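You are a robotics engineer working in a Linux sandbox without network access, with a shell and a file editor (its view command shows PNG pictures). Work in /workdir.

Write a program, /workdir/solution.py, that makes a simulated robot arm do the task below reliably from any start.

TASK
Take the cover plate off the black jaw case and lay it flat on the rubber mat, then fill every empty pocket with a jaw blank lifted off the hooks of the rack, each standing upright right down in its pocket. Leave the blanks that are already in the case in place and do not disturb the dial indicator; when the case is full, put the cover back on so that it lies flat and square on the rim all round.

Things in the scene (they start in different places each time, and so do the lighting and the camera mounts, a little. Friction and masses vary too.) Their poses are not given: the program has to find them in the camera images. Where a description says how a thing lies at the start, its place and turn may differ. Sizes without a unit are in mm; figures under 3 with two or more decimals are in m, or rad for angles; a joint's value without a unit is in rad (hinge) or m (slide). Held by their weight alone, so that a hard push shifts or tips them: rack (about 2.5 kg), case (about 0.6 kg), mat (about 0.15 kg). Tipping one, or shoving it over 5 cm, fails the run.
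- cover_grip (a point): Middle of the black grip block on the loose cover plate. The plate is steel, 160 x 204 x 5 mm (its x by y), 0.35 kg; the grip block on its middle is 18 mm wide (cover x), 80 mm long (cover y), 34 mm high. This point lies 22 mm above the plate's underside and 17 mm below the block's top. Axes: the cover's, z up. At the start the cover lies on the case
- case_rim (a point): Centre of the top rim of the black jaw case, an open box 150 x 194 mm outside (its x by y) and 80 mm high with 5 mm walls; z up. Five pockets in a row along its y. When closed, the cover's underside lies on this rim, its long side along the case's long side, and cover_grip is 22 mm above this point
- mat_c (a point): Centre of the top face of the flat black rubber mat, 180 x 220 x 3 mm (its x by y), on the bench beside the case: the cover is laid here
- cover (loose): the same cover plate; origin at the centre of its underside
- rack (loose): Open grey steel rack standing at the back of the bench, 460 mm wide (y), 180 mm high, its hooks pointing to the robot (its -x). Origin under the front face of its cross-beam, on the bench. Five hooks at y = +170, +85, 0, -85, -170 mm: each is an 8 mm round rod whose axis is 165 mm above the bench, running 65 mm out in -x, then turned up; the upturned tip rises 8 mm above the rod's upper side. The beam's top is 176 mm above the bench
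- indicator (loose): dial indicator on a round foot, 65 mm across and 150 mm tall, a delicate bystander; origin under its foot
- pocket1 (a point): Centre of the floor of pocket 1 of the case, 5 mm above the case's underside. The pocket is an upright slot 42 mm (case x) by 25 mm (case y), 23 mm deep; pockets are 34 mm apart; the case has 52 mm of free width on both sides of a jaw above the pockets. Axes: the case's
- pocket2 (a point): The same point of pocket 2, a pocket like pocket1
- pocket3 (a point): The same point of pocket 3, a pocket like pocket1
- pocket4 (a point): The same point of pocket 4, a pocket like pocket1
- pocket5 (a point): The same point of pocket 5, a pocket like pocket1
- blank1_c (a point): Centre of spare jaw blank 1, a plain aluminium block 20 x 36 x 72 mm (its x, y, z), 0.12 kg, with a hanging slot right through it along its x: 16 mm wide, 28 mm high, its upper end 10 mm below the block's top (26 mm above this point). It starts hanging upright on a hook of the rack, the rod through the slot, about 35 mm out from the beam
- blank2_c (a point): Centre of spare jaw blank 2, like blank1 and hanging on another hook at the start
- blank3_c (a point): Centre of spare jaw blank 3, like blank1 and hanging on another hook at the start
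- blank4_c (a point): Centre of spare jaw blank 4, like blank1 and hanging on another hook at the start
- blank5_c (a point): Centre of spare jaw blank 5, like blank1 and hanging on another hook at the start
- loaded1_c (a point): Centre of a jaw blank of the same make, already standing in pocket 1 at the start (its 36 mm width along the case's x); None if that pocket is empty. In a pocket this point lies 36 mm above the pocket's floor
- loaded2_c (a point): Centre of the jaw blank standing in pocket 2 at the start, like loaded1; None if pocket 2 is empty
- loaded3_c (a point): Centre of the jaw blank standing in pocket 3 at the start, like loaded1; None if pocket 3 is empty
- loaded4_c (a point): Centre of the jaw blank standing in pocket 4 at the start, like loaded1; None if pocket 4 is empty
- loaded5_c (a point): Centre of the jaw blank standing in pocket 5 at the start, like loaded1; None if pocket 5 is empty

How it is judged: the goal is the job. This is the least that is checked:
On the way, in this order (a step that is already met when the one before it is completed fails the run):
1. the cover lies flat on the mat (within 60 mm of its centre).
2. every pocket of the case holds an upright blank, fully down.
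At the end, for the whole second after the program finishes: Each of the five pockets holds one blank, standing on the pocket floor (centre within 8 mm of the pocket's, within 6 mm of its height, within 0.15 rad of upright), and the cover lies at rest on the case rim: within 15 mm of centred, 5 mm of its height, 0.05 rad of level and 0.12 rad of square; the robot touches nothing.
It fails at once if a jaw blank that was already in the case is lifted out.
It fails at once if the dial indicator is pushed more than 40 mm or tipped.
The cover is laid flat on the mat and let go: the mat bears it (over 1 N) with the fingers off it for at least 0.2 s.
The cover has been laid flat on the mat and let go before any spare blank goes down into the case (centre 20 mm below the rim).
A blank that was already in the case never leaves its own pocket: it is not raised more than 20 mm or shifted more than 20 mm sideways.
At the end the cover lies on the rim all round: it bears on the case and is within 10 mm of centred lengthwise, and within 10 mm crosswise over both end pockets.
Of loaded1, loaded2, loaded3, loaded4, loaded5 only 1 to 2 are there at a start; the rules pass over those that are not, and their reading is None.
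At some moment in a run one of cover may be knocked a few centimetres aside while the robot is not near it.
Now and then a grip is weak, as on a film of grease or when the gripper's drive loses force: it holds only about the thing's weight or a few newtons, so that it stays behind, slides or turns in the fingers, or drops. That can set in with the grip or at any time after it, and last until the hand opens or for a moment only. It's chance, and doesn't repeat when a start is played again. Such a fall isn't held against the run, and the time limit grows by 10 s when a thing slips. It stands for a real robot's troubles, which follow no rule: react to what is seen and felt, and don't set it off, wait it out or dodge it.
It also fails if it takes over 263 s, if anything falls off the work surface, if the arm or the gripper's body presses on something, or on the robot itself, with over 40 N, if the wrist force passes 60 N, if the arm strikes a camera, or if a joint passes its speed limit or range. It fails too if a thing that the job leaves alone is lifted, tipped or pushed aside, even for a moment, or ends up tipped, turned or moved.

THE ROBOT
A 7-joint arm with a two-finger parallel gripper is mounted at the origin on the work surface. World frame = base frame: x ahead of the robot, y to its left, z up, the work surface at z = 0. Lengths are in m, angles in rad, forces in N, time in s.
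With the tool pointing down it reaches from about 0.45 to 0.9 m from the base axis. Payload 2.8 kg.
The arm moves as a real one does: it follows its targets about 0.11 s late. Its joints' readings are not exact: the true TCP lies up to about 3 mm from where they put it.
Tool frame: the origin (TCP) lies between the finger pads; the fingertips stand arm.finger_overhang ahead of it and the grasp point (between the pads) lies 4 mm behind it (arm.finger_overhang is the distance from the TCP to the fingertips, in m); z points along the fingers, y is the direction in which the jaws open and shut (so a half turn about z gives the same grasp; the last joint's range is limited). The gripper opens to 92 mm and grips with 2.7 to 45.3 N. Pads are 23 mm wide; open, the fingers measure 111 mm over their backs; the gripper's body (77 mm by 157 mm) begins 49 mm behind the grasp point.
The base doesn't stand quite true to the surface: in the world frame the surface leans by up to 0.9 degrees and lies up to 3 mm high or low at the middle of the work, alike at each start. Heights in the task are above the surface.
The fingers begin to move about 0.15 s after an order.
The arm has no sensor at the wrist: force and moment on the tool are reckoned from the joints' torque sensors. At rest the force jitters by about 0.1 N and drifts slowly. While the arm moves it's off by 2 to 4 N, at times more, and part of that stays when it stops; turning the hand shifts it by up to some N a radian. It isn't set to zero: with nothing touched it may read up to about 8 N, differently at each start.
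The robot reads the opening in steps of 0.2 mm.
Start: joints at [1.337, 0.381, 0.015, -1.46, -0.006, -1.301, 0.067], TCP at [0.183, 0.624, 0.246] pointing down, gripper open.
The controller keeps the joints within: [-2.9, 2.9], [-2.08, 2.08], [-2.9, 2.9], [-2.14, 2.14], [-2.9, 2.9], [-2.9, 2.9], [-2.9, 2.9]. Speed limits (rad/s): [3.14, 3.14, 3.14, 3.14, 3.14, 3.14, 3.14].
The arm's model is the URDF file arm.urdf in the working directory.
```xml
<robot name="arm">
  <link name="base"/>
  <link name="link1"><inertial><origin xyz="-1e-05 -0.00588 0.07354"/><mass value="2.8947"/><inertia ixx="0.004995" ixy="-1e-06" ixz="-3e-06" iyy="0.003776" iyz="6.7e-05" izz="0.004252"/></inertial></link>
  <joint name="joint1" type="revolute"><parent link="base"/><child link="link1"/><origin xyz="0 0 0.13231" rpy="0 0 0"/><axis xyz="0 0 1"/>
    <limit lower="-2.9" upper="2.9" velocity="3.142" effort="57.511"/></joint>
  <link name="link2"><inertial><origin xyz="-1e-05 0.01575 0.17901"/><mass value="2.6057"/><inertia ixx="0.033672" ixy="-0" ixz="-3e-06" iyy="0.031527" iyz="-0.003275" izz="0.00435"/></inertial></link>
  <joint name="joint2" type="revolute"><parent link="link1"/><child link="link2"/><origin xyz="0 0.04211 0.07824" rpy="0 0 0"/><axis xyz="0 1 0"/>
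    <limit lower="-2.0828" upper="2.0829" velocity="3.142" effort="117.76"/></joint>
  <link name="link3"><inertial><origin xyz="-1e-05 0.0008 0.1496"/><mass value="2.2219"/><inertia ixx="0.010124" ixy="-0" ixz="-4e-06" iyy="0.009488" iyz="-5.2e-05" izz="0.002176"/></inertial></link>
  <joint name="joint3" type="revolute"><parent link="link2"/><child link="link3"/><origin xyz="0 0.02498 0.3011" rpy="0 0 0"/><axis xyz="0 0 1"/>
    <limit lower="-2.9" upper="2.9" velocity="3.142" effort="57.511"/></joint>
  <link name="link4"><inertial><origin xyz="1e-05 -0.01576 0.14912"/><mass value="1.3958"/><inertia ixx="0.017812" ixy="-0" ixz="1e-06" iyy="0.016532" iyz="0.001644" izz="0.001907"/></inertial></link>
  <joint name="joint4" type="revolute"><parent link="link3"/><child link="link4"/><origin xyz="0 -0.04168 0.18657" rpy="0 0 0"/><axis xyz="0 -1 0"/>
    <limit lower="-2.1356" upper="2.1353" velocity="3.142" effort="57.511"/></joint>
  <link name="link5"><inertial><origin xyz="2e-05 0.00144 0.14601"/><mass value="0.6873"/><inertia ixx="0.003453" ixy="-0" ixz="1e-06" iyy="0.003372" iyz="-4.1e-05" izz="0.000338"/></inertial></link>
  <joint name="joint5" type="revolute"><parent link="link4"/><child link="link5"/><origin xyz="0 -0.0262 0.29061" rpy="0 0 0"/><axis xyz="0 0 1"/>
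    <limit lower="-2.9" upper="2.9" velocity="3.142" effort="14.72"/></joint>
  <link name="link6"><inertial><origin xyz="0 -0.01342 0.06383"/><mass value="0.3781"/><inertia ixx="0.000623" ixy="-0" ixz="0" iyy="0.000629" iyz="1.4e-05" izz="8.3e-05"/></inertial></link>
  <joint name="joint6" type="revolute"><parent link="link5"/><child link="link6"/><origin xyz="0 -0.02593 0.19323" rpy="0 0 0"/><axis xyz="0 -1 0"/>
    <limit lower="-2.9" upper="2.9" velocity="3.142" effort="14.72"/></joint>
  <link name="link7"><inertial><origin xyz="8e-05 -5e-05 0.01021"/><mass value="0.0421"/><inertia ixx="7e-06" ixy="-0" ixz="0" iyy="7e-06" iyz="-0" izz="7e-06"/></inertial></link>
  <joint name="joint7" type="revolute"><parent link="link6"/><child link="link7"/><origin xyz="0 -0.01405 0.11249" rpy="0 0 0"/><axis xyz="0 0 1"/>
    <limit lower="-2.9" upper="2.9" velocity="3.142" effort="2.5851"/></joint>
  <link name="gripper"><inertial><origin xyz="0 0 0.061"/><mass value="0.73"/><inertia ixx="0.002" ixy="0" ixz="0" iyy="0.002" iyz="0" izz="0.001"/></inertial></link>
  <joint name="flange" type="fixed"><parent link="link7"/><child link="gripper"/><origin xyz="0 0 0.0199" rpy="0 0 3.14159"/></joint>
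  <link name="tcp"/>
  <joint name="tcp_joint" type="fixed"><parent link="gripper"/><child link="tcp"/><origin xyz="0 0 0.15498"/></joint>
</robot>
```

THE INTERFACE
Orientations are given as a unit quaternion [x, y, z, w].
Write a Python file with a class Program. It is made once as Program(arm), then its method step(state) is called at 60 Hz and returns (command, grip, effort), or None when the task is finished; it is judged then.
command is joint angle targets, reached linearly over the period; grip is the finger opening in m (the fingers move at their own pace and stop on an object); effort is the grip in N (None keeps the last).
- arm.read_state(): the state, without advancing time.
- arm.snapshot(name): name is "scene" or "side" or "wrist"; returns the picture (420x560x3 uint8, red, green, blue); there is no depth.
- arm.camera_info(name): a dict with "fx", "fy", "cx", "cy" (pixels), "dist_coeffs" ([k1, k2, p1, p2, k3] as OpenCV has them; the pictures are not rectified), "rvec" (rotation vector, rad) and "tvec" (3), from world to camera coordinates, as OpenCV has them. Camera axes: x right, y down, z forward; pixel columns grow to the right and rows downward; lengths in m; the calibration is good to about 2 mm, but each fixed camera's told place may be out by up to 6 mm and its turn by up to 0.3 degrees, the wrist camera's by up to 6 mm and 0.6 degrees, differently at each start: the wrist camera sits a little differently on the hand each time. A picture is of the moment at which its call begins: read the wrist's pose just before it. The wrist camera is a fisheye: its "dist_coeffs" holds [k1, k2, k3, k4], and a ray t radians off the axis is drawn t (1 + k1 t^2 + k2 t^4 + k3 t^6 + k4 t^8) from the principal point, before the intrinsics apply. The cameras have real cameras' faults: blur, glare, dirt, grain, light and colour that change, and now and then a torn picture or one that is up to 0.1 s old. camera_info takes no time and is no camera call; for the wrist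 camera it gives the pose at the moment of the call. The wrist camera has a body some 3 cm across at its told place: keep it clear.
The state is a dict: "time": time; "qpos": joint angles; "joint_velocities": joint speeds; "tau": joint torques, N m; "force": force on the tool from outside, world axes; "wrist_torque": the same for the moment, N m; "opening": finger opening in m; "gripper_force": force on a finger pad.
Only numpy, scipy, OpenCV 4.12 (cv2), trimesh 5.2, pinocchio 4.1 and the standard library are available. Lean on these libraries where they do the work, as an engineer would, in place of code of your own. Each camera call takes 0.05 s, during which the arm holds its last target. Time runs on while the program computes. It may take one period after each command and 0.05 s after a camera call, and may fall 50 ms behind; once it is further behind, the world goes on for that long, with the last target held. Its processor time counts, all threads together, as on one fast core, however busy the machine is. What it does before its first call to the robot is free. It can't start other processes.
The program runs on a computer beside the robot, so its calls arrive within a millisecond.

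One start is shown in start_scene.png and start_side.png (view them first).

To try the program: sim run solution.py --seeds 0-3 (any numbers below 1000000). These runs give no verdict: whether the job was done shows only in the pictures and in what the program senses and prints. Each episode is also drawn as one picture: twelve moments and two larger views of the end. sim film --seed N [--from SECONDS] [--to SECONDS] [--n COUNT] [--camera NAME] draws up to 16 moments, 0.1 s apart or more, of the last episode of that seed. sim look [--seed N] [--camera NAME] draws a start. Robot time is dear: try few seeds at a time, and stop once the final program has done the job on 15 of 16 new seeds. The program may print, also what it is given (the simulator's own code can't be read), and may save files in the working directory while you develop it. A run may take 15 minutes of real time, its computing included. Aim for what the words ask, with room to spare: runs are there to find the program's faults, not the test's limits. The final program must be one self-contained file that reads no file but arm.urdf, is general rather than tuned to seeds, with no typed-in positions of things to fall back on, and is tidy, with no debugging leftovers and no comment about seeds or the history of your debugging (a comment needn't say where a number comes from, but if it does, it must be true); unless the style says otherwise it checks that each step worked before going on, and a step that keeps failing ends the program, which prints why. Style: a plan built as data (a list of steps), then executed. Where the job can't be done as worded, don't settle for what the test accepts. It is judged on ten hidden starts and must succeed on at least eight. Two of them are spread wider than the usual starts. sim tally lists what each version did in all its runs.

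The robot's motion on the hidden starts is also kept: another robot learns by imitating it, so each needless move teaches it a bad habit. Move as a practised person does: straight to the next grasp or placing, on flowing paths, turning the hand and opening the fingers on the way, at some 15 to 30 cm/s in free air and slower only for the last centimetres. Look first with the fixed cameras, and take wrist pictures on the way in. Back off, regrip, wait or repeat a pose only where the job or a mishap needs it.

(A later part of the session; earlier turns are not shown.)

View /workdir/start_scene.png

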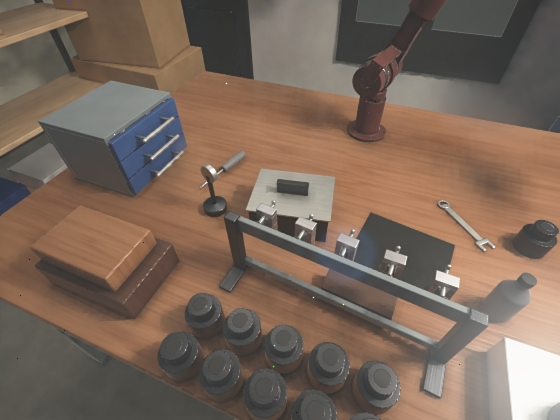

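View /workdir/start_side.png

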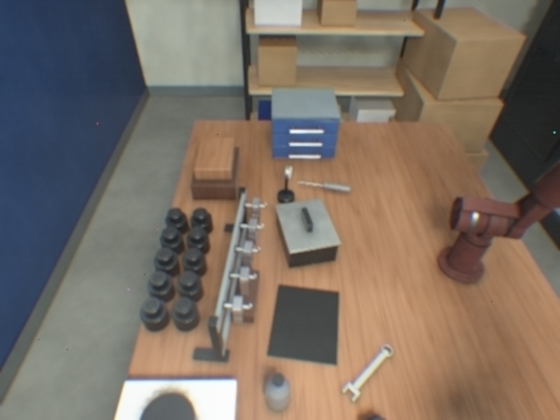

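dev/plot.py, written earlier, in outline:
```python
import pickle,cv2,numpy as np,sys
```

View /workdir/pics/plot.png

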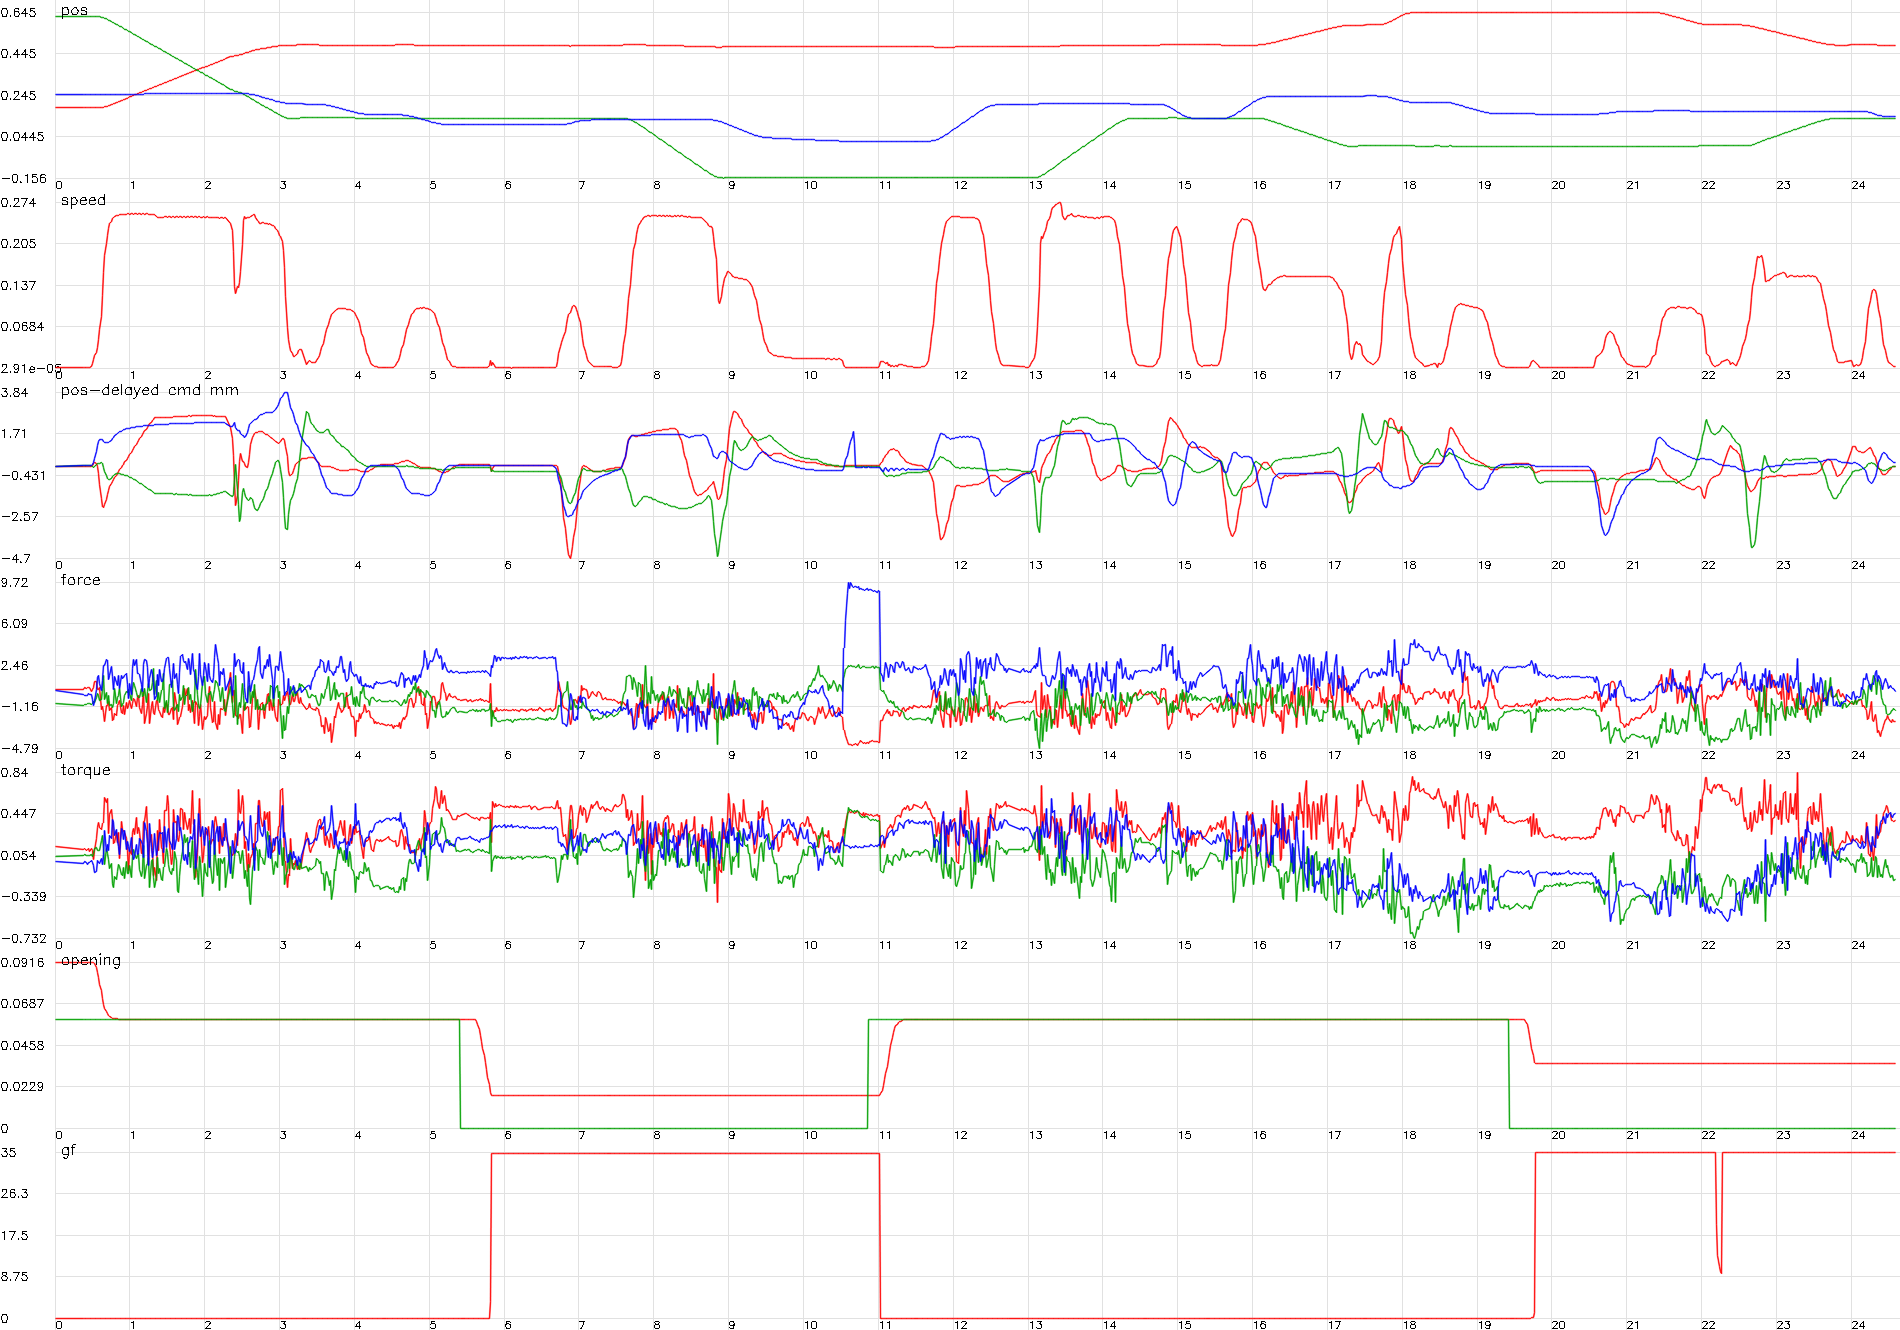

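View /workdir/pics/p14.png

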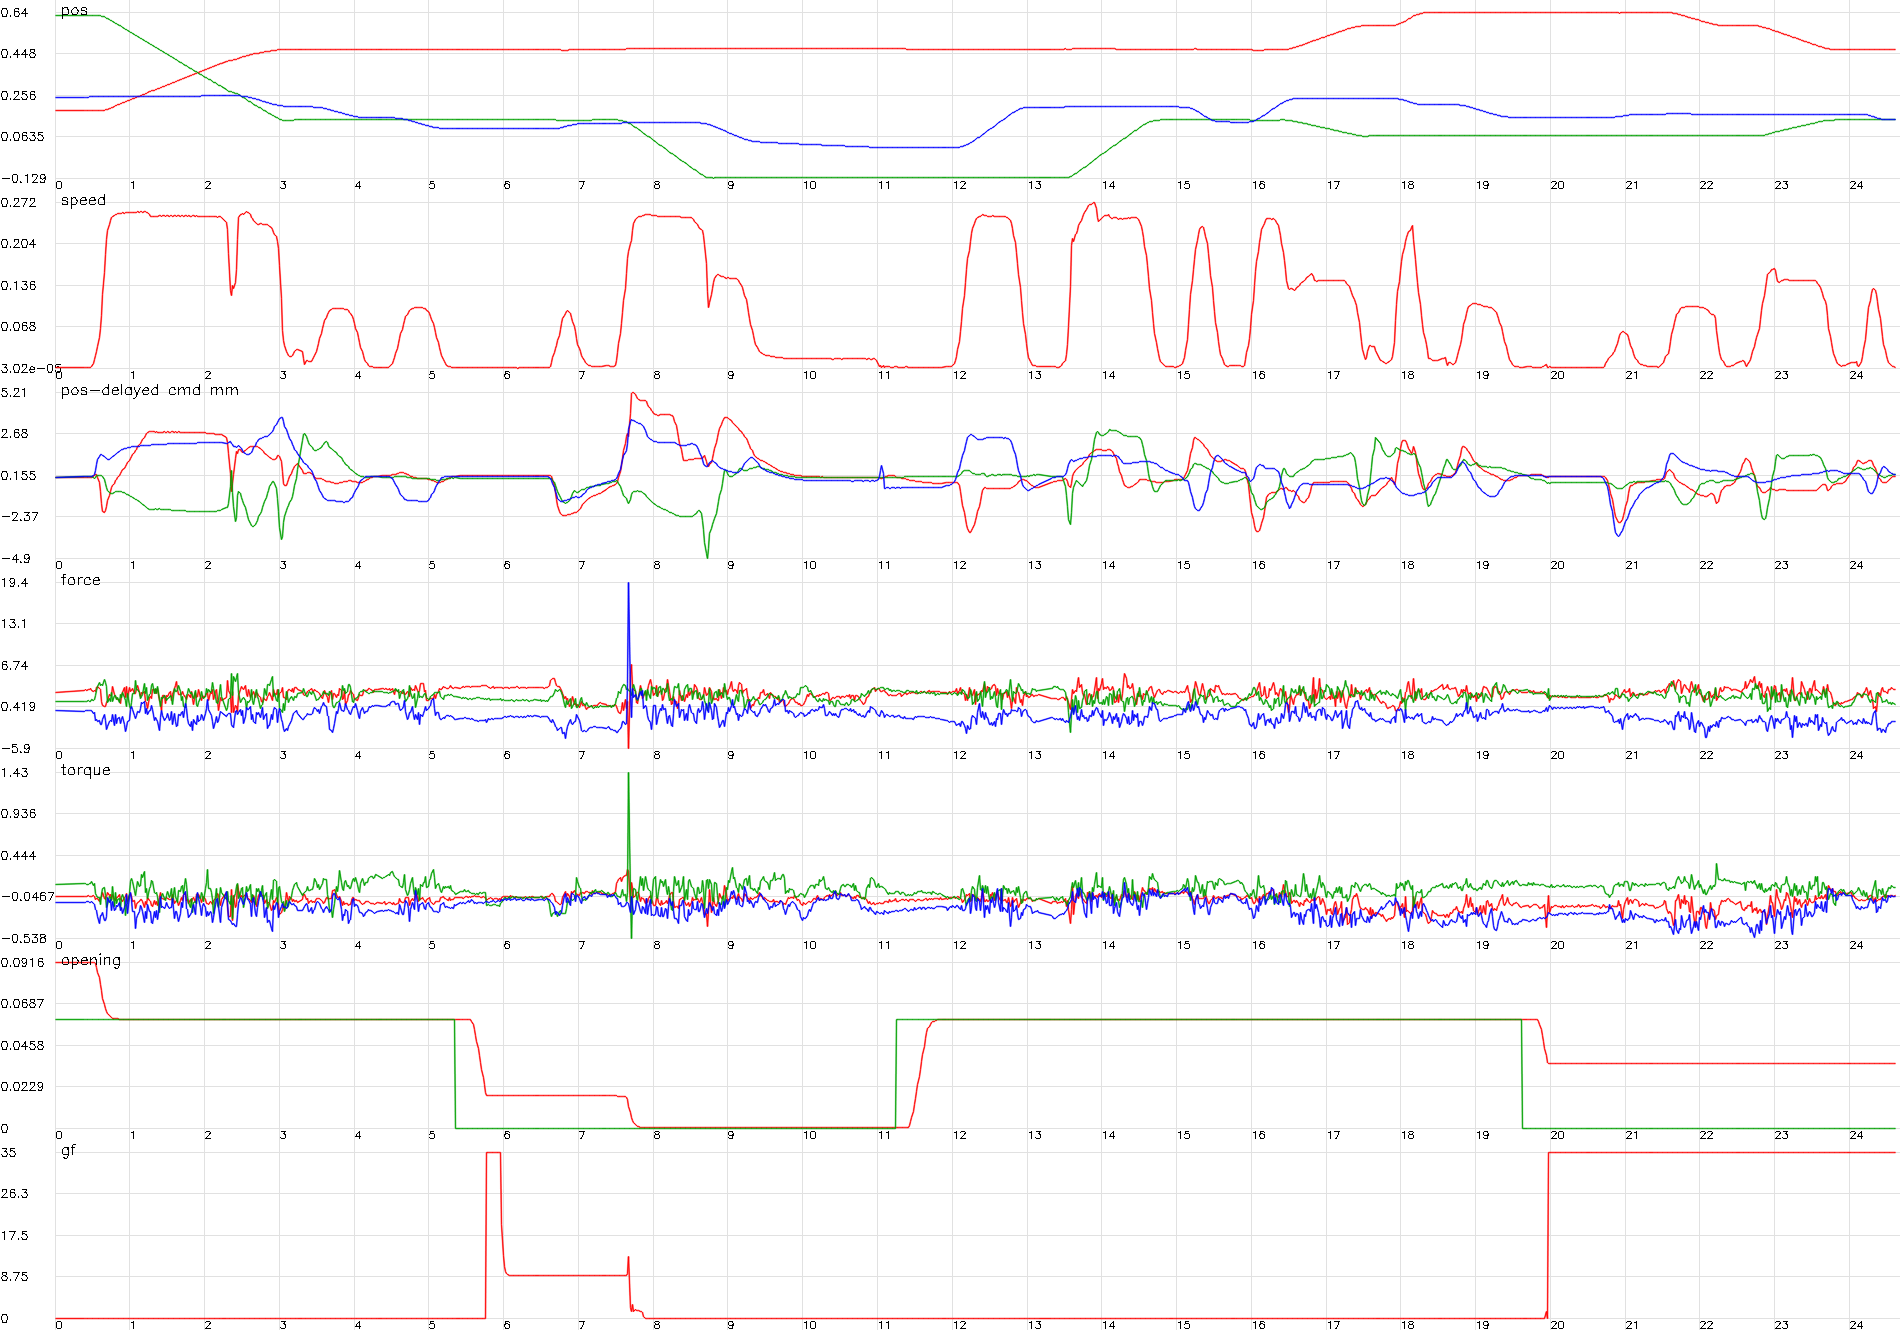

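```bash
cd /workdir; python3 - <<'E'
import pickle,cv2,numpy as np
ims=[]
for s,n,x0,y0 in [(15,'case_lo',160,100),(13,'case_lo',160,100),(15,'rack_out',160,60),(15,'rack_lift',160,130),(15,'held_hi',160,130),(13,'held_hi',160,130)]:
    d=pickle.load(open(f'data/e{s}.pkl','rb'));p=[p for p in d['pics'] if p['name']==n][0]
    ims.append(cv2.resize(p['img'][y0:y0+220,x0:x0+240],None,fx=2.7,fy=2.7,interpolation=cv2.INTER_CUBIC))
cv2.imwrite('pics/z1.png',np.vstack([np.hstack(ims[:3]),np.hstack(ims[3:])])[...,::-1])
for s in (13,14,15):
    L=pickle.load(open(f'data/e{s}.pkl','rb'))['log'];print(s,sorted({round(l['st']['gripper_force']) for l in L}),sorted({round(l['st']['opening']*1e3,1) for l in L if l['st']['gripper_force']>5}))
import sys;sys.path.insert(0,'dev');from plot import plot
t=np.array([l['st']['time'] for l in L]);Q=np.array([l['st']['qpos'] for l in L]);C=np.array([l['q'] for l in L])
Cd=np.array([np.interp(t-.11,t+1/60,C[:,k]) for k in range(7)]).T;V=np.gradient(Cd,t,axis=0)
plot(t,[('j%d err mrad / vel*20'%(k+1),np.c_[(Q-Cd)[:,k]*1e3,np.clip(V[:,k]*20,-15,15)]) for k in (0,1,2,3,4,5,6)],'pics/plot.png')
E
```

View /workdir/pics/z1.png

View /workdir/pics/plot.png

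```text
13 [0, 1, 24, 26, 28, 35] [17.8, 35.9]
14 [0, 1, 2, 3, 9, 10, 11, 13, 20, 35] [11.9, 15.6, 17.0, 17.2, 17.4, 17.6, 17.8, 18.0, 35.9]
15 [0, 1, 4, 9, 10, 11, 13, 20, 35] [17.8, 35.9]
```

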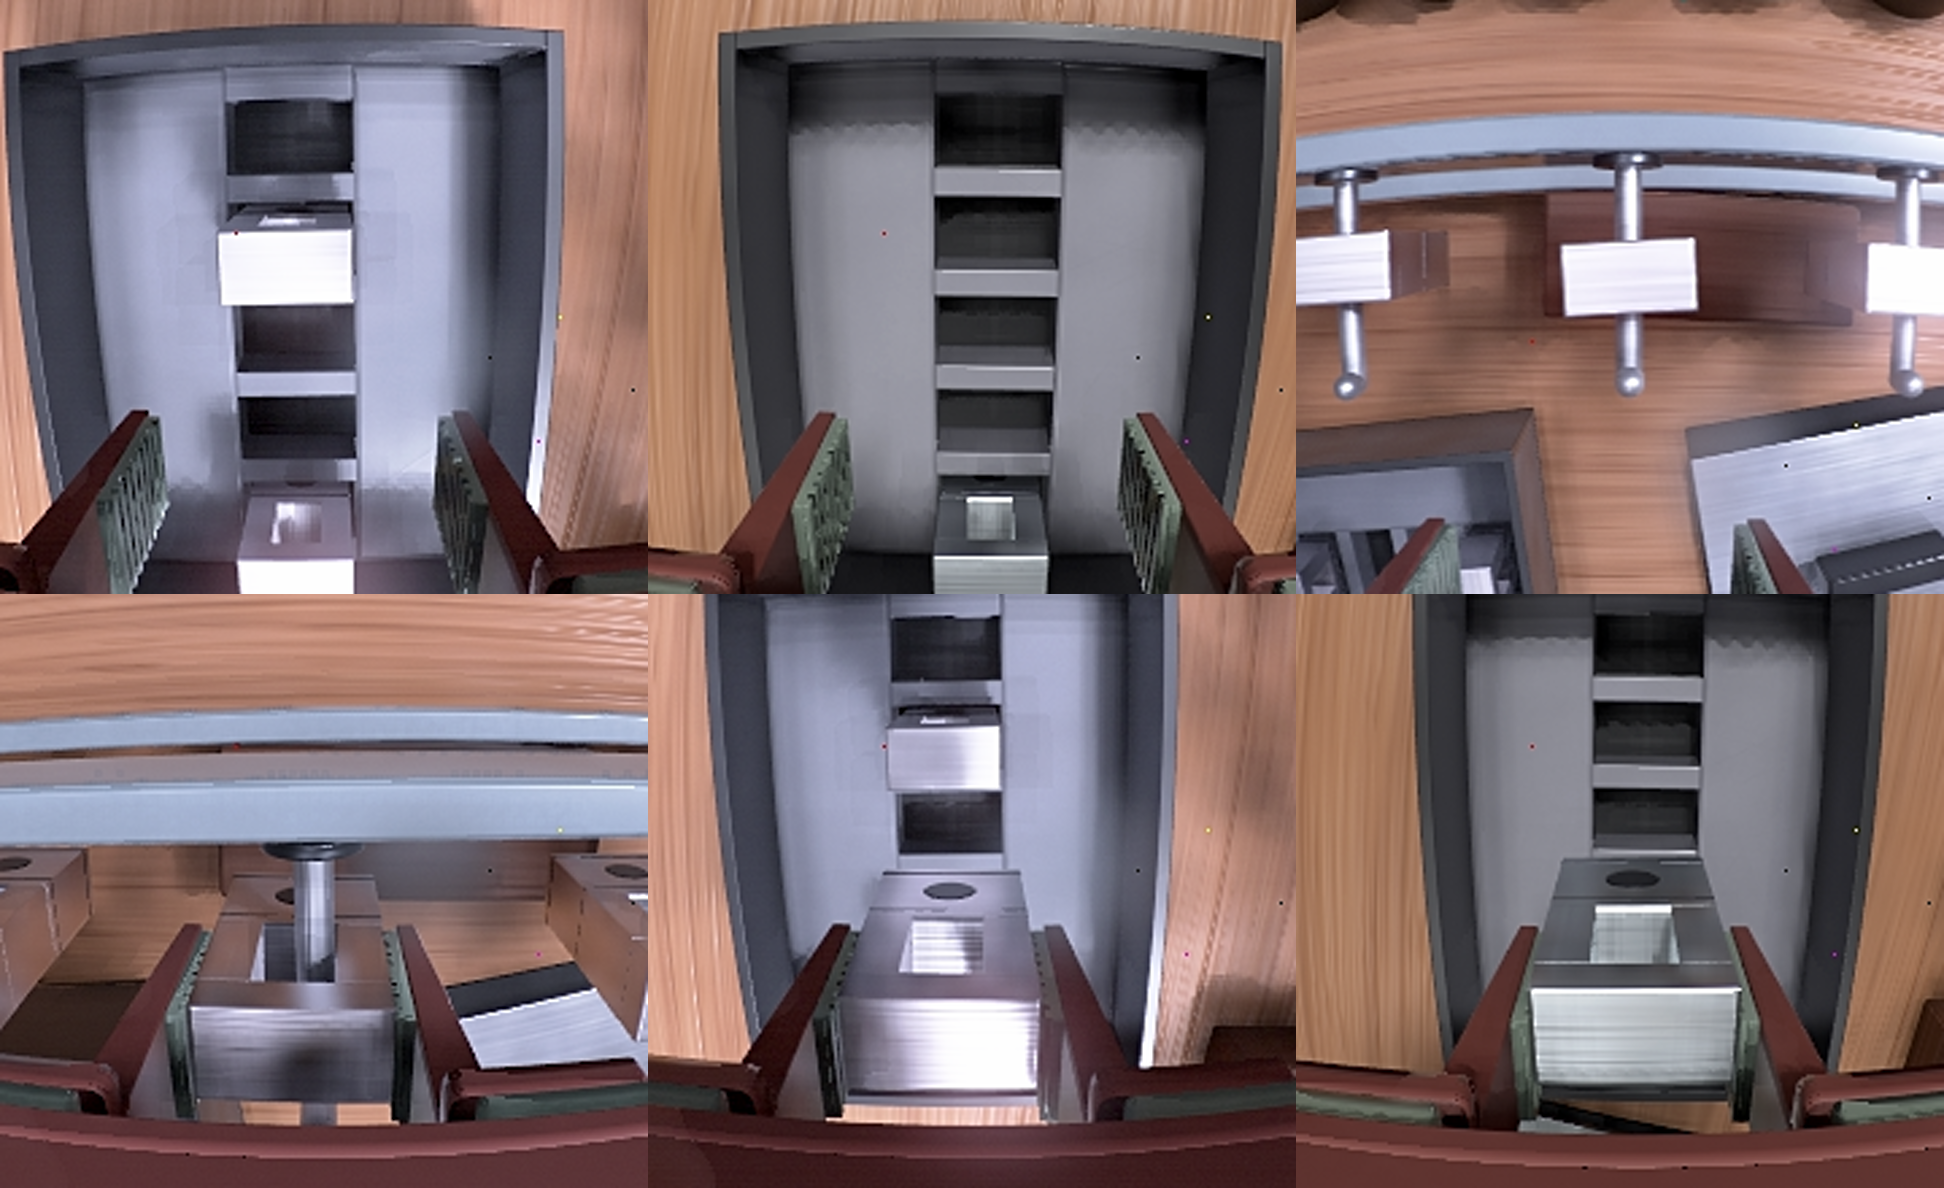

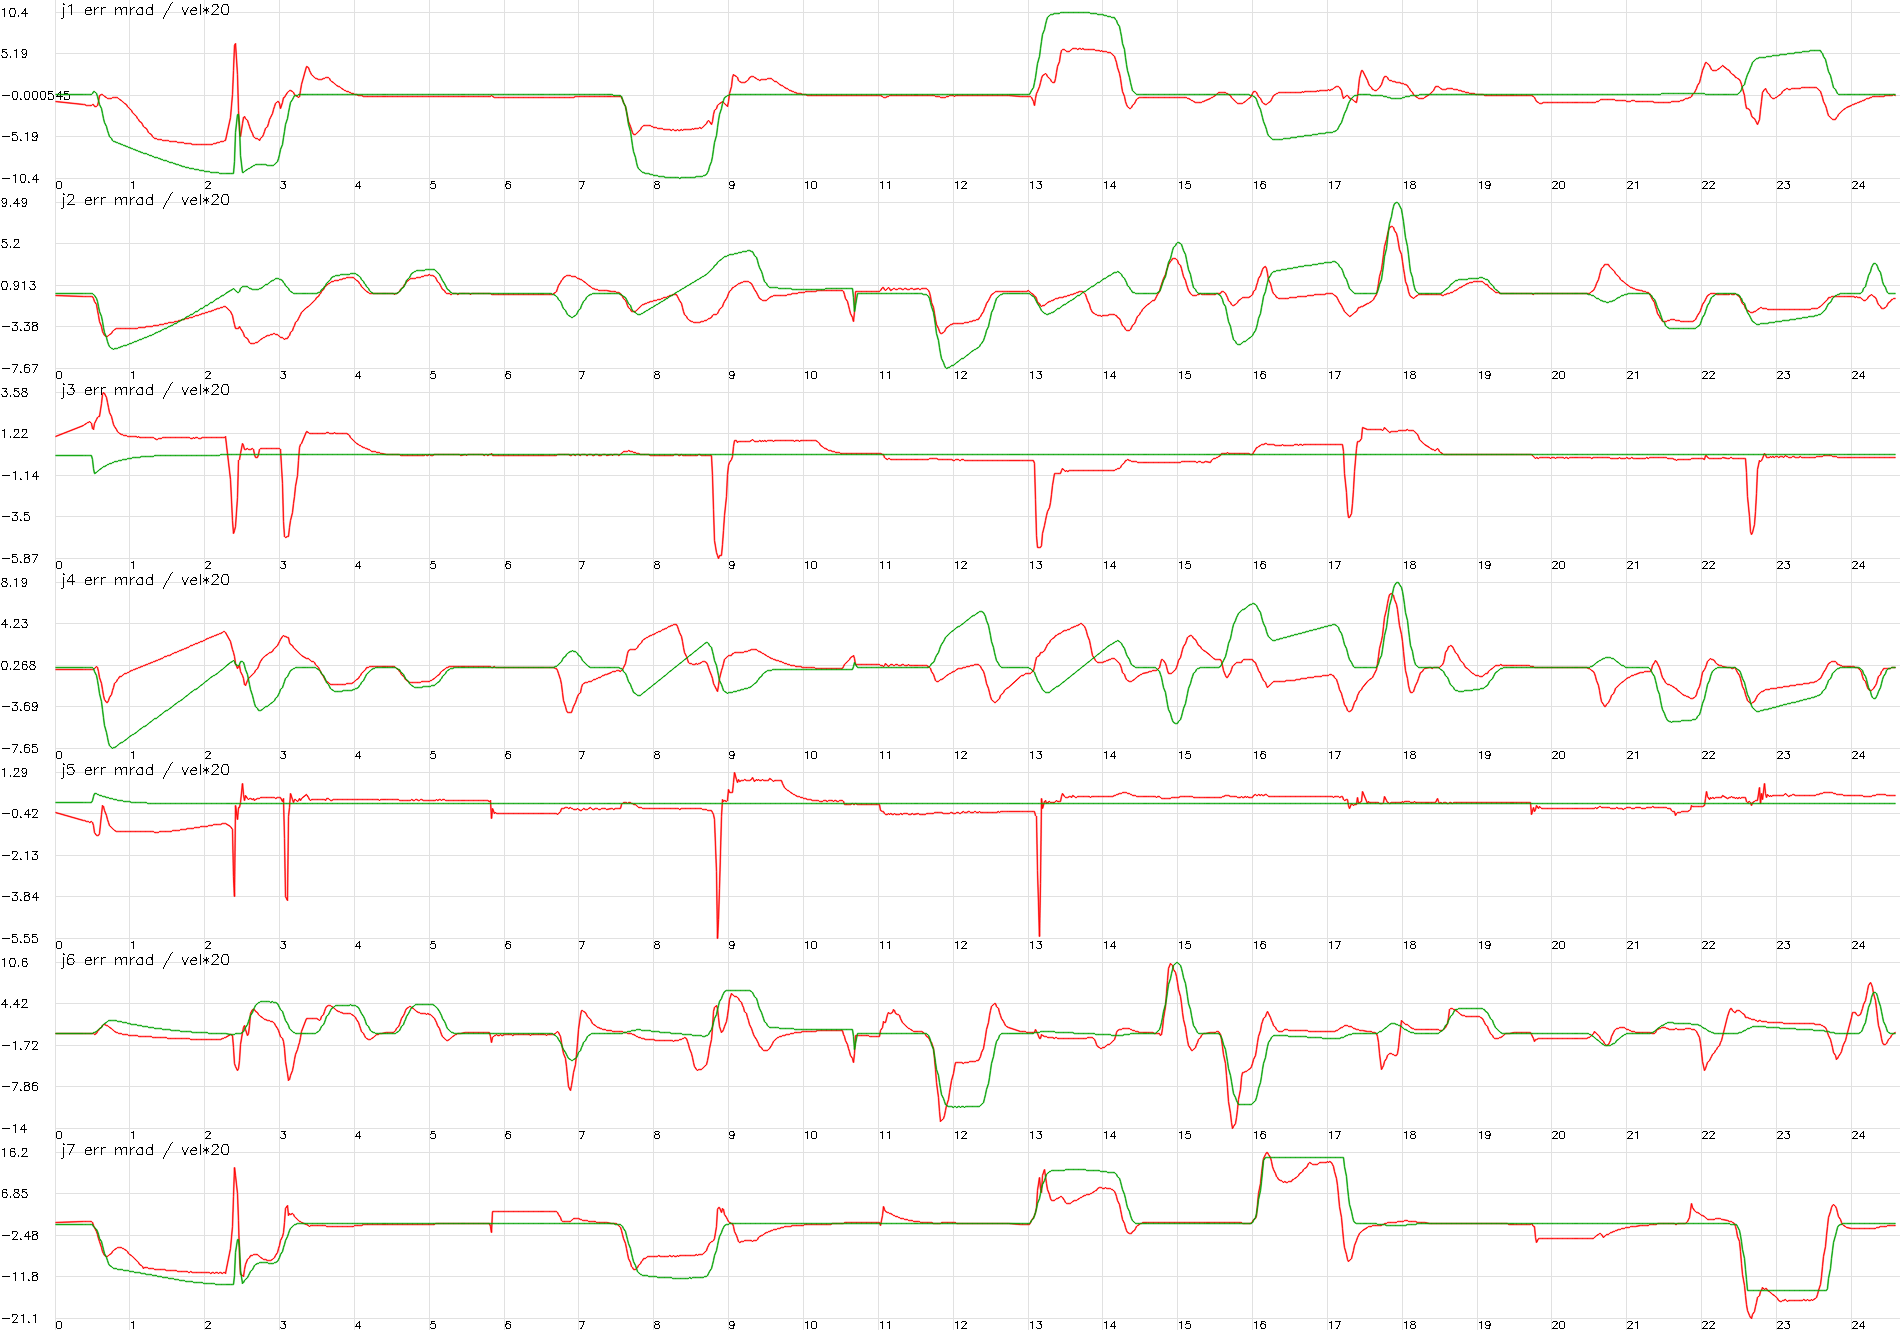

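```bash
cd /workdir; cat > dev/t2.py <<'E'
import pickle,cv2,numpy as np,pinocchio as pin
np.set_printoptions(precision=4,suppress=True,linewidth=150)
m=pin.buildModelFromUrdf('arm.urdf');D=m.createData();f=m.getFrameId('tcp')
ims=[];ref=None;acc=[[],[]];sh=[[],[]]
for s in range(24):
    d=pickle.load(open(f'data/s{s}.pkl','rb'))
    pin.framesForwardKinematics(m,D,d['state']['qpos']);T=D.oMf[f].homogeneous
    i=d['info']['wrist'];C=np.eye(4);C[:3,:3]=cv2.Rodrigues(i['rvec'])[0];C[:3,3]=i['tvec'];M=C@T
    im=d['img']['wrist'][0].astype(np.float32);im/=np.median(im[230:300,230:330].reshape(-1,3),0)
    g=cv2.GaussianBlur(np.clip(im[...,0],.5,.9),(0,0),1)
    if ref is None or s==0: ref=g
    for k,x0 in enumerate((150,335)):
        r=cv2.matchTemplate(g[232:335,x0-12:x0+80],ref[246:318,x0:x0+68],cv2.TM_CCOEFF_NORMED);r=cv2.resize(r,None,fx=10,fy=10,interpolation=cv2.INTER_CUBIC)
        l=(np.array(cv2.minMaxLoc(r)[3])+.5)/10-.5-[12,14];sh[k].append(l);acc[k].append(im)
out=[]
K=np.array([[i['fx'],0,i['cx']],[0,i['fy'],i['cy']],[0,0,1]])
def proj(P): return cv2.fisheye.projectPoints((np.array(P)@M[:3,:3].T+M[:3,3])[None],np.zeros(3),np.zeros(3),K,i['dist_coeffs'])[0][0]
for k,x0 in enumerate((130,335)):
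    S=np.array(sh[k]);S-=S.mean(0);print(S.std(0),abs(S).max(0))
    A=np.mean([cv2.warpAffine(im,np.array([[.1,0,x0+l[0]],[0,.1,245+l[1]]]),(950,950),flags=cv2.INTER_CUBIC|cv2.WARP_INVERSE_MAP) for im,l in zip(acc[k],S)],0)
    A=(np.clip(A,0,1.3)**.7*200).astype(np.uint8);sg=2*k-1;o=.0916/2
    for P in [[(.0115,sg*o,.008),(-.0115,sg*o,.008),(-.0115,sg*o,-.016),(.0115,sg*o,-.016),(.0115,sg*o,.008),(.0115,sg*(o+.004),.008),(.0115,sg*(o+.0095),-.04)]]:
        cv2.polylines(A,[((proj(P)-[x0,245])*10).astype(np.int32)],False,(0,255,0))
    out.append(A)
cv2.imwrite('pics/z1.png',np.hstack(out)[...,::-1]);print(np.linalg.inv(M))
E
python3 dev/t2.py
```

View /workdir/pics/z1.png

```text
[3.5629 4.1166] [8.6417 8.5333]
[3.6626 4.9969] [ 6.9708 11.7708]
[[-0.0001 -0.963  -0.2694  0.0701]
 [ 1.     -0.0001  0.0001  0.0017]
 [-0.0001 -0.2694  0.963  -0.1349]
 [ 0.      0.      0.      1.    ]]
```

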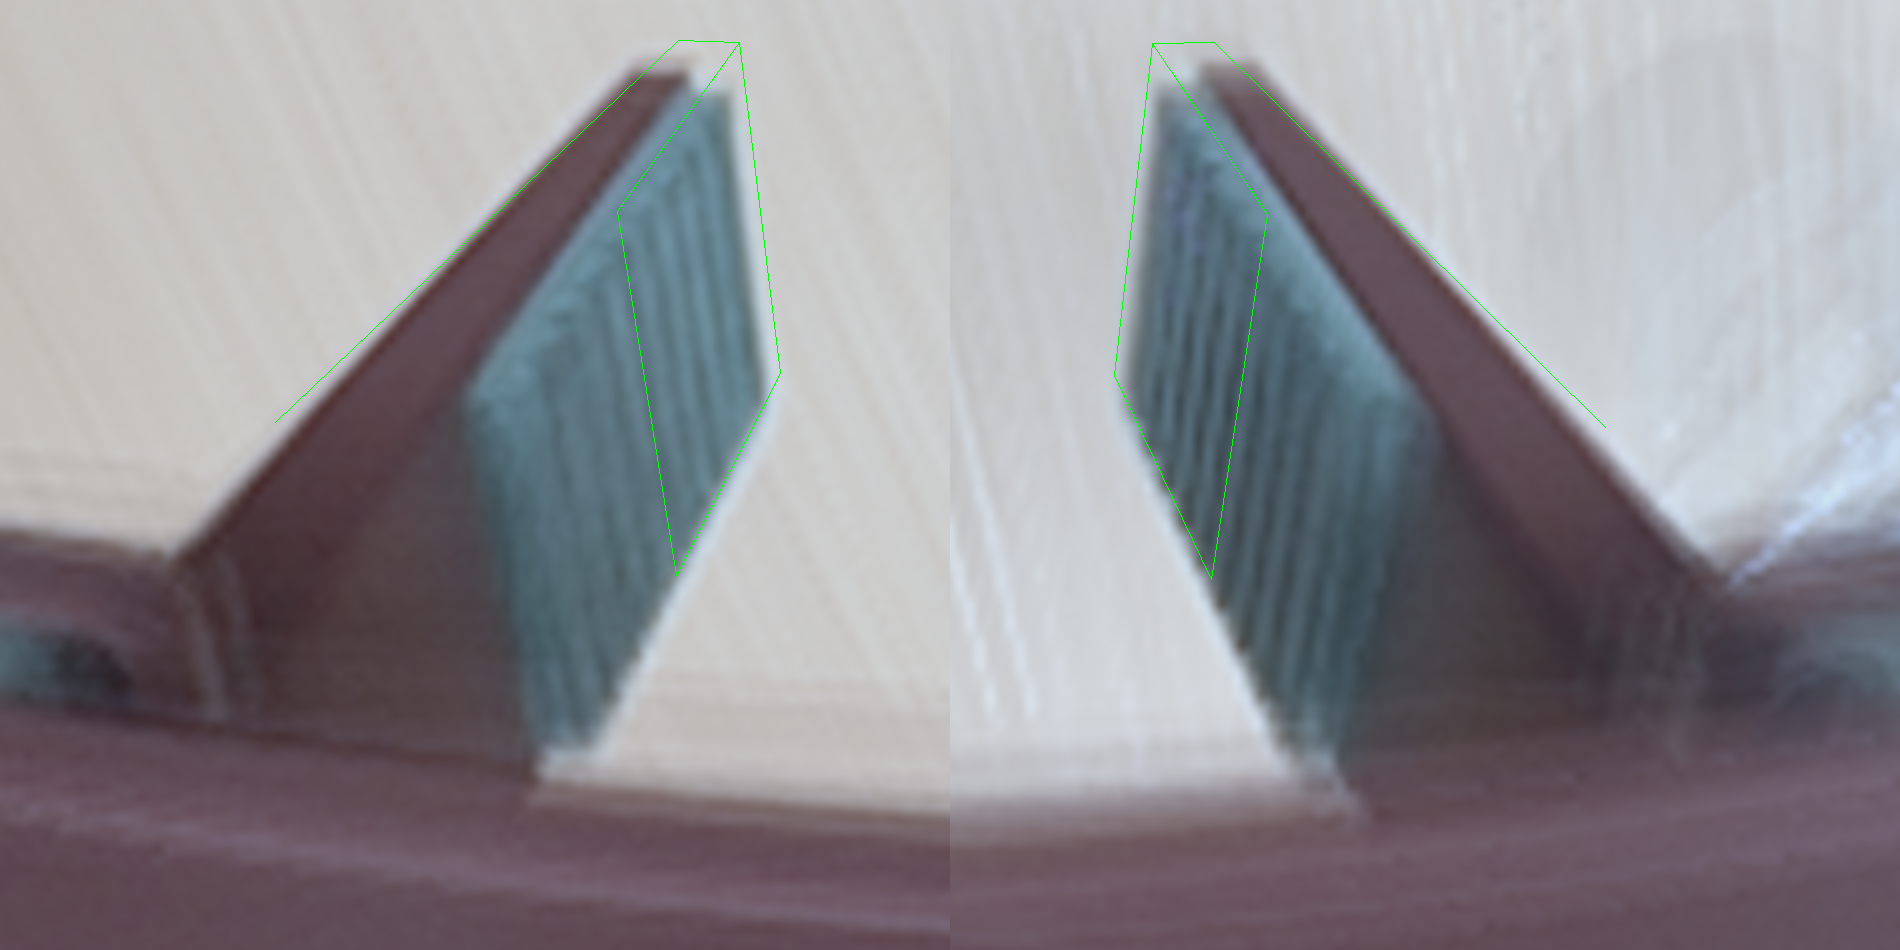

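```bash
cd /workdir; cat >> dev/t2.py <<'E'
Mi=np.linalg.inv(M)
def bp(u,v,x0,ax,val):
    n=cv2.fisheye.undistortPoints(np.array([[[x0+u/10,245+v/10]]]),K,i['dist_coeffs'])[0,0];r=Mi[:3,:3]@np.r_[n,1];o=Mi[:3,3];p=o+r*(val-o[ax])/r[ax];p[1]=abs(p[1])-.0458;return p*1e3
o=.0458
for u,v in[(728,95),(765,385),(600,745)]:print('L pad',bp(u,v,130,1,-o))
for u,v in[(1160,92),(1128,392),(1280,745)]:print('R pad',bp(u-950,v,335,1,o))
for u,v in[(635,65),(685,68),(180,560),(470,390)]:print('L f',bp(u,v,130,0,.0115))
for u,v in[(1255,65),(1205,66),(1725,585),(1420,400)]:print('R f',bp(u-950,v,335,0,.0115))
for u,v in[(600,800),(940,815)]:print('body',bp(u,v,130,0,.0385))
print('carriage',bp(20,528,130,0,.0115))
E
python3 dev/t2.py | tail -18; python3 - <<'E'
import pickle,numpy as np
o=pickle.load(open('/workdir/data/coarse.pkl','rb'))
R=lambda a:np.array([[np.cos(a),-np.sin(a)],[np.sin(a),np.cos(a)]])
for s,d in o.items():
    r=d['rack'];tips=np.array([r[:2]+R(r[2])@[-.065,y] for y in np.arange(-2,3)*.085]);out=[]
    for k,ys in(('cover',np.arange(-2,3)*.034),('mat',[0])):
        c=d[k];t=(tips-c[:2])@R(c[2])
        out.append(min(np.linalg.norm(np.maximum(abs(t-[0,y])-[.0785,.0385],0),axis=1).min()-.004 for y in ys))
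    print(s,np.round(np.array(out)*1e3),end='; ')
E
```

```text
 [ 0.      0.      0.      1.    ]]
L pad [9.4593 0.     4.6321]
L pad [-10.4745   0.       4.6379]
L pad [-12.2132   0.     -31.3674]
R pad [9.4171 0.     5.3944]
R pad [-10.8087   0.       4.6283]
R pad [-12.3779   0.     -30.6595]
L f [11.5     5.5518  4.0073]
L f [11.5     2.2564  3.7758]
L f [ 11.5      8.8239 -52.0277]
L f [ 11.5      1.0898 -35.6142]
R f [11.5     5.4801  4.2218]
R f [11.5     2.3163  4.2832]
R f [ 11.5      9.4959 -53.5168]
R f [ 11.5      1.4485 -36.1884]
body [ 38.5    -29.7954 -96.9512]
body [ 38.5    -36.5315 -96.5391]
carriage [ 11.5     17.7138 -51.243 ]
0 [ 6. 68.]; 1 [42. 53.]; 2 [55. 84.]; 3 [48. 92.]; 4 [ 7. 39.]; 5 [ 41. 133.]; 6 [14. 80.]; 7 [37. 94.]; 8 [47. 45.]; 9 [37. 75.]; 10 [102. 124.]; 11 [76. 78.]; 12 [84. 64.]; 13 [60. 93.]; 14 [38. 63.]; 15 [42. 42.]; 16 [48. 63.]; 17 [39. 77.]; 18 [41. 30.]; 19 [11. 87.]; 20 [15. 34.]; 21 [48. 33.]; 22 [19. 37.]; 23 [77. 54.];
```

```bash
cd /workdir; cat > dev/t3.py <<'E'
import numpy as np,pinocchio as pin
np.set_printoptions(precision=2,suppress=True,linewidth=150)
m=pin.buildModelFromUrdf('arm.urdf');D=m.createData();f=m.getFrameId('tcp');DOWN=np.diag([1.,-1,-1])
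def ik(p,yaw,q3,q):
    R=pin.rpy.rpyToMatrix(0,0,yaw)@DOWN
    for i in range(200):
        pin.framesForwardKinematics(m,D,q);T=D.oMf[f];J=pin.computeFrameJacobian(m,D,q,f,pin.LOCAL_WORLD_ALIGNED)
        e=np.r_[p-T.translation,pin.log3(R@T.rotation.T),q3-q[2]];J=np.vstack([J,[0,0,1,0,0,0,0]])
        d=np.linalg.solve(J.T@J+1e-6*np.eye(7),J.T@e);q=q+d*min(1,.1/abs(d).max())
    return q,np.linalg.norm(e),D.oMi[4].translation.copy()
for r in(.46,.42,.39):
  for q3 in(-1.6,-1.2,-.9,-.6,-.3,0,.3,.6,.9,1.2,1.6):
    q,e,el=ik(np.array([r,0,.022]),np.pi/2,q3,np.array([0,.4,0,-1.9,0,-.9,-1.5]));print(r,q3,q,'%.4f'%e,el)
E
python3 dev/t3.py
```

```text
0.46 -1.6 [ 0.93  1.51 -1.6  -1.93  1.51 -1.58 -2.57] 0.0000 [0.23 0.43 0.28]
0.46 -1.2 [ 0.94  0.95 -1.2  -1.95  1.05 -1.06 -2.32] 0.0000 [0.18 0.33 0.53]
0.46 -0.9 [ 0.81  0.65 -0.9  -1.98  0.69 -0.84 -2.05] 0.0000 [0.16 0.22 0.62]
0.46 -0.6 [ 0.6   0.47 -0.6  -2.03  0.38 -0.75 -1.8 ] 0.0000 [0.15 0.14 0.66]
0.46 -0.3 [ 0.35  0.36 -0.3  -2.08  0.16 -0.72 -1.62] 0.0000 [0.14 0.08 0.67]
0.46 0 [ 0.09  0.3  -0.   -2.13  0.   -0.71 -1.48] 0.0000 [0.14 0.04 0.68]
0.46 0.3 [-0.18  0.26  0.3  -2.19 -0.12 -0.71 -1.37] 0.0000 [0.14 0.   0.68]
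0.46 0.6 [-0.44  0.24  0.6  -2.23 -0.21 -0.72 -1.27] 0.0000 [ 0.14 -0.03  0.68]
0.46 0.9 [-0.7   0.25  0.9  -2.28 -0.3  -0.73 -1.16] 0.0000 [ 0.14 -0.07  0.67]
0.46 1.2 [-0.94  0.29  1.2  -2.31 -0.4  -0.76 -1.03] 0.0000 [ 0.15 -0.11  0.67]
0.46 1.6 [-1.22  0.52  1.6  -2.35 -0.67 -0.93 -0.74] 0.0000 [ 0.16 -0.24  0.61]
0.42 -1.6 [ 0.98  1.5  -1.6  -2.02  1.5  -1.57 -2.62] 0.0000 [0.21 0.44 0.28]
0.42 -1.2 [ 1.    0.88 -1.2  -2.04  1.02 -1.   -2.31] 0.0000 [0.15 0.32 0.55]
0.42 -0.9 [ 0.86  0.57 -0.9  -2.08  0.64 -0.79 -2.01] 0.0000 [0.12 0.21 0.64]
0.42 -0.6 [ 0.63  0.4  -0.6  -2.12  0.34 -0.71 -1.76] 0.0000 [0.11 0.12 0.67]
0.42 -0.3 [ 0.37  0.3  -0.3  -2.17  0.14 -0.69 -1.59] 0.0000 [0.11 0.07 0.68]
0.42 0 [ 0.1   0.23  0.   -2.23  0.   -0.68 -1.47] 0.0000 [0.11 0.04 0.68]
0.42 0.3 [-0.18  0.2   0.3  -2.27 -0.09 -0.68 -1.38] 0.0000 [0.11 0.01 0.69]
0.42 0.6 [-0.45  0.17  0.6  -2.32 -0.15 -0.68 -1.3 ] 0.0000 [ 0.11 -0.02  0.69]
0.42 0.9 [-0.7   0.17  0.9  -2.36 -0.2  -0.69 -1.22] 0.0000 [ 0.11 -0.04  0.69]
0.42 1.2 [-0.95  0.18  1.2  -2.39 -0.26 -0.7  -1.13] 0.0000 [ 0.11 -0.07  0.68]
0.42 1.6 [-1.26  0.3   1.6  -2.43 -0.44 -0.77 -0.9 ] 0.0000 [ 0.12 -0.15  0.66]
0.39 -1.6 [ 1.01  1.49 -1.6  -2.09  1.49 -1.56 -2.65] 0.0000 [0.2  0.45 0.29]
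0.39 -1.2 [ 1.04  0.82 -1.2  -2.11  0.99 -0.96 -2.3 ] 0.0000 [0.12 0.31 0.57]
0.39 -0.9 [ 0.89  0.51 -0.9  -2.15  0.59 -0.75 -1.97] 0.0000 [0.1  0.19 0.65]
0.39 -0.6 [ 0.66  0.34 -0.6  -2.19  0.3  -0.69 -1.72] 0.0000 [0.09 0.11 0.68]
0.39 -0.3 [ 0.39  0.24 -0.3  -2.24  0.11 -0.67 -1.57] 0.0000 [0.09 0.06 0.69]
0.39 0 [ 0.1   0.18 -0.   -2.29  0.   -0.67 -1.47] 0.0000 [0.09 0.03 0.69]
0.39 0.3 [-0.17  0.14  0.3  -2.34 -0.07 -0.66 -1.39] 0.0000 [0.09 0.01 0.69]
0.39 0.6 [-0.45  0.12  0.6  -2.38 -0.11 -0.66 -1.33] 0.0000 [ 0.09 -0.01  0.69]
0.39 0.9 [-0.71  0.1   0.9  -2.42 -0.13 -0.66 -1.28] 0.0000 [ 0.09 -0.02  0.69]
0.39 1.2 [-0.96  0.09  1.2  -2.45 -0.14 -0.66 -1.23] 0.0000 [ 0.09 -0.04  0.69]
0.39 1.6 [-1.28  0.12  1.6  -2.48 -0.19 -0.68 -1.11] 0.0000 [ 0.09 -0.08  0.69]
```

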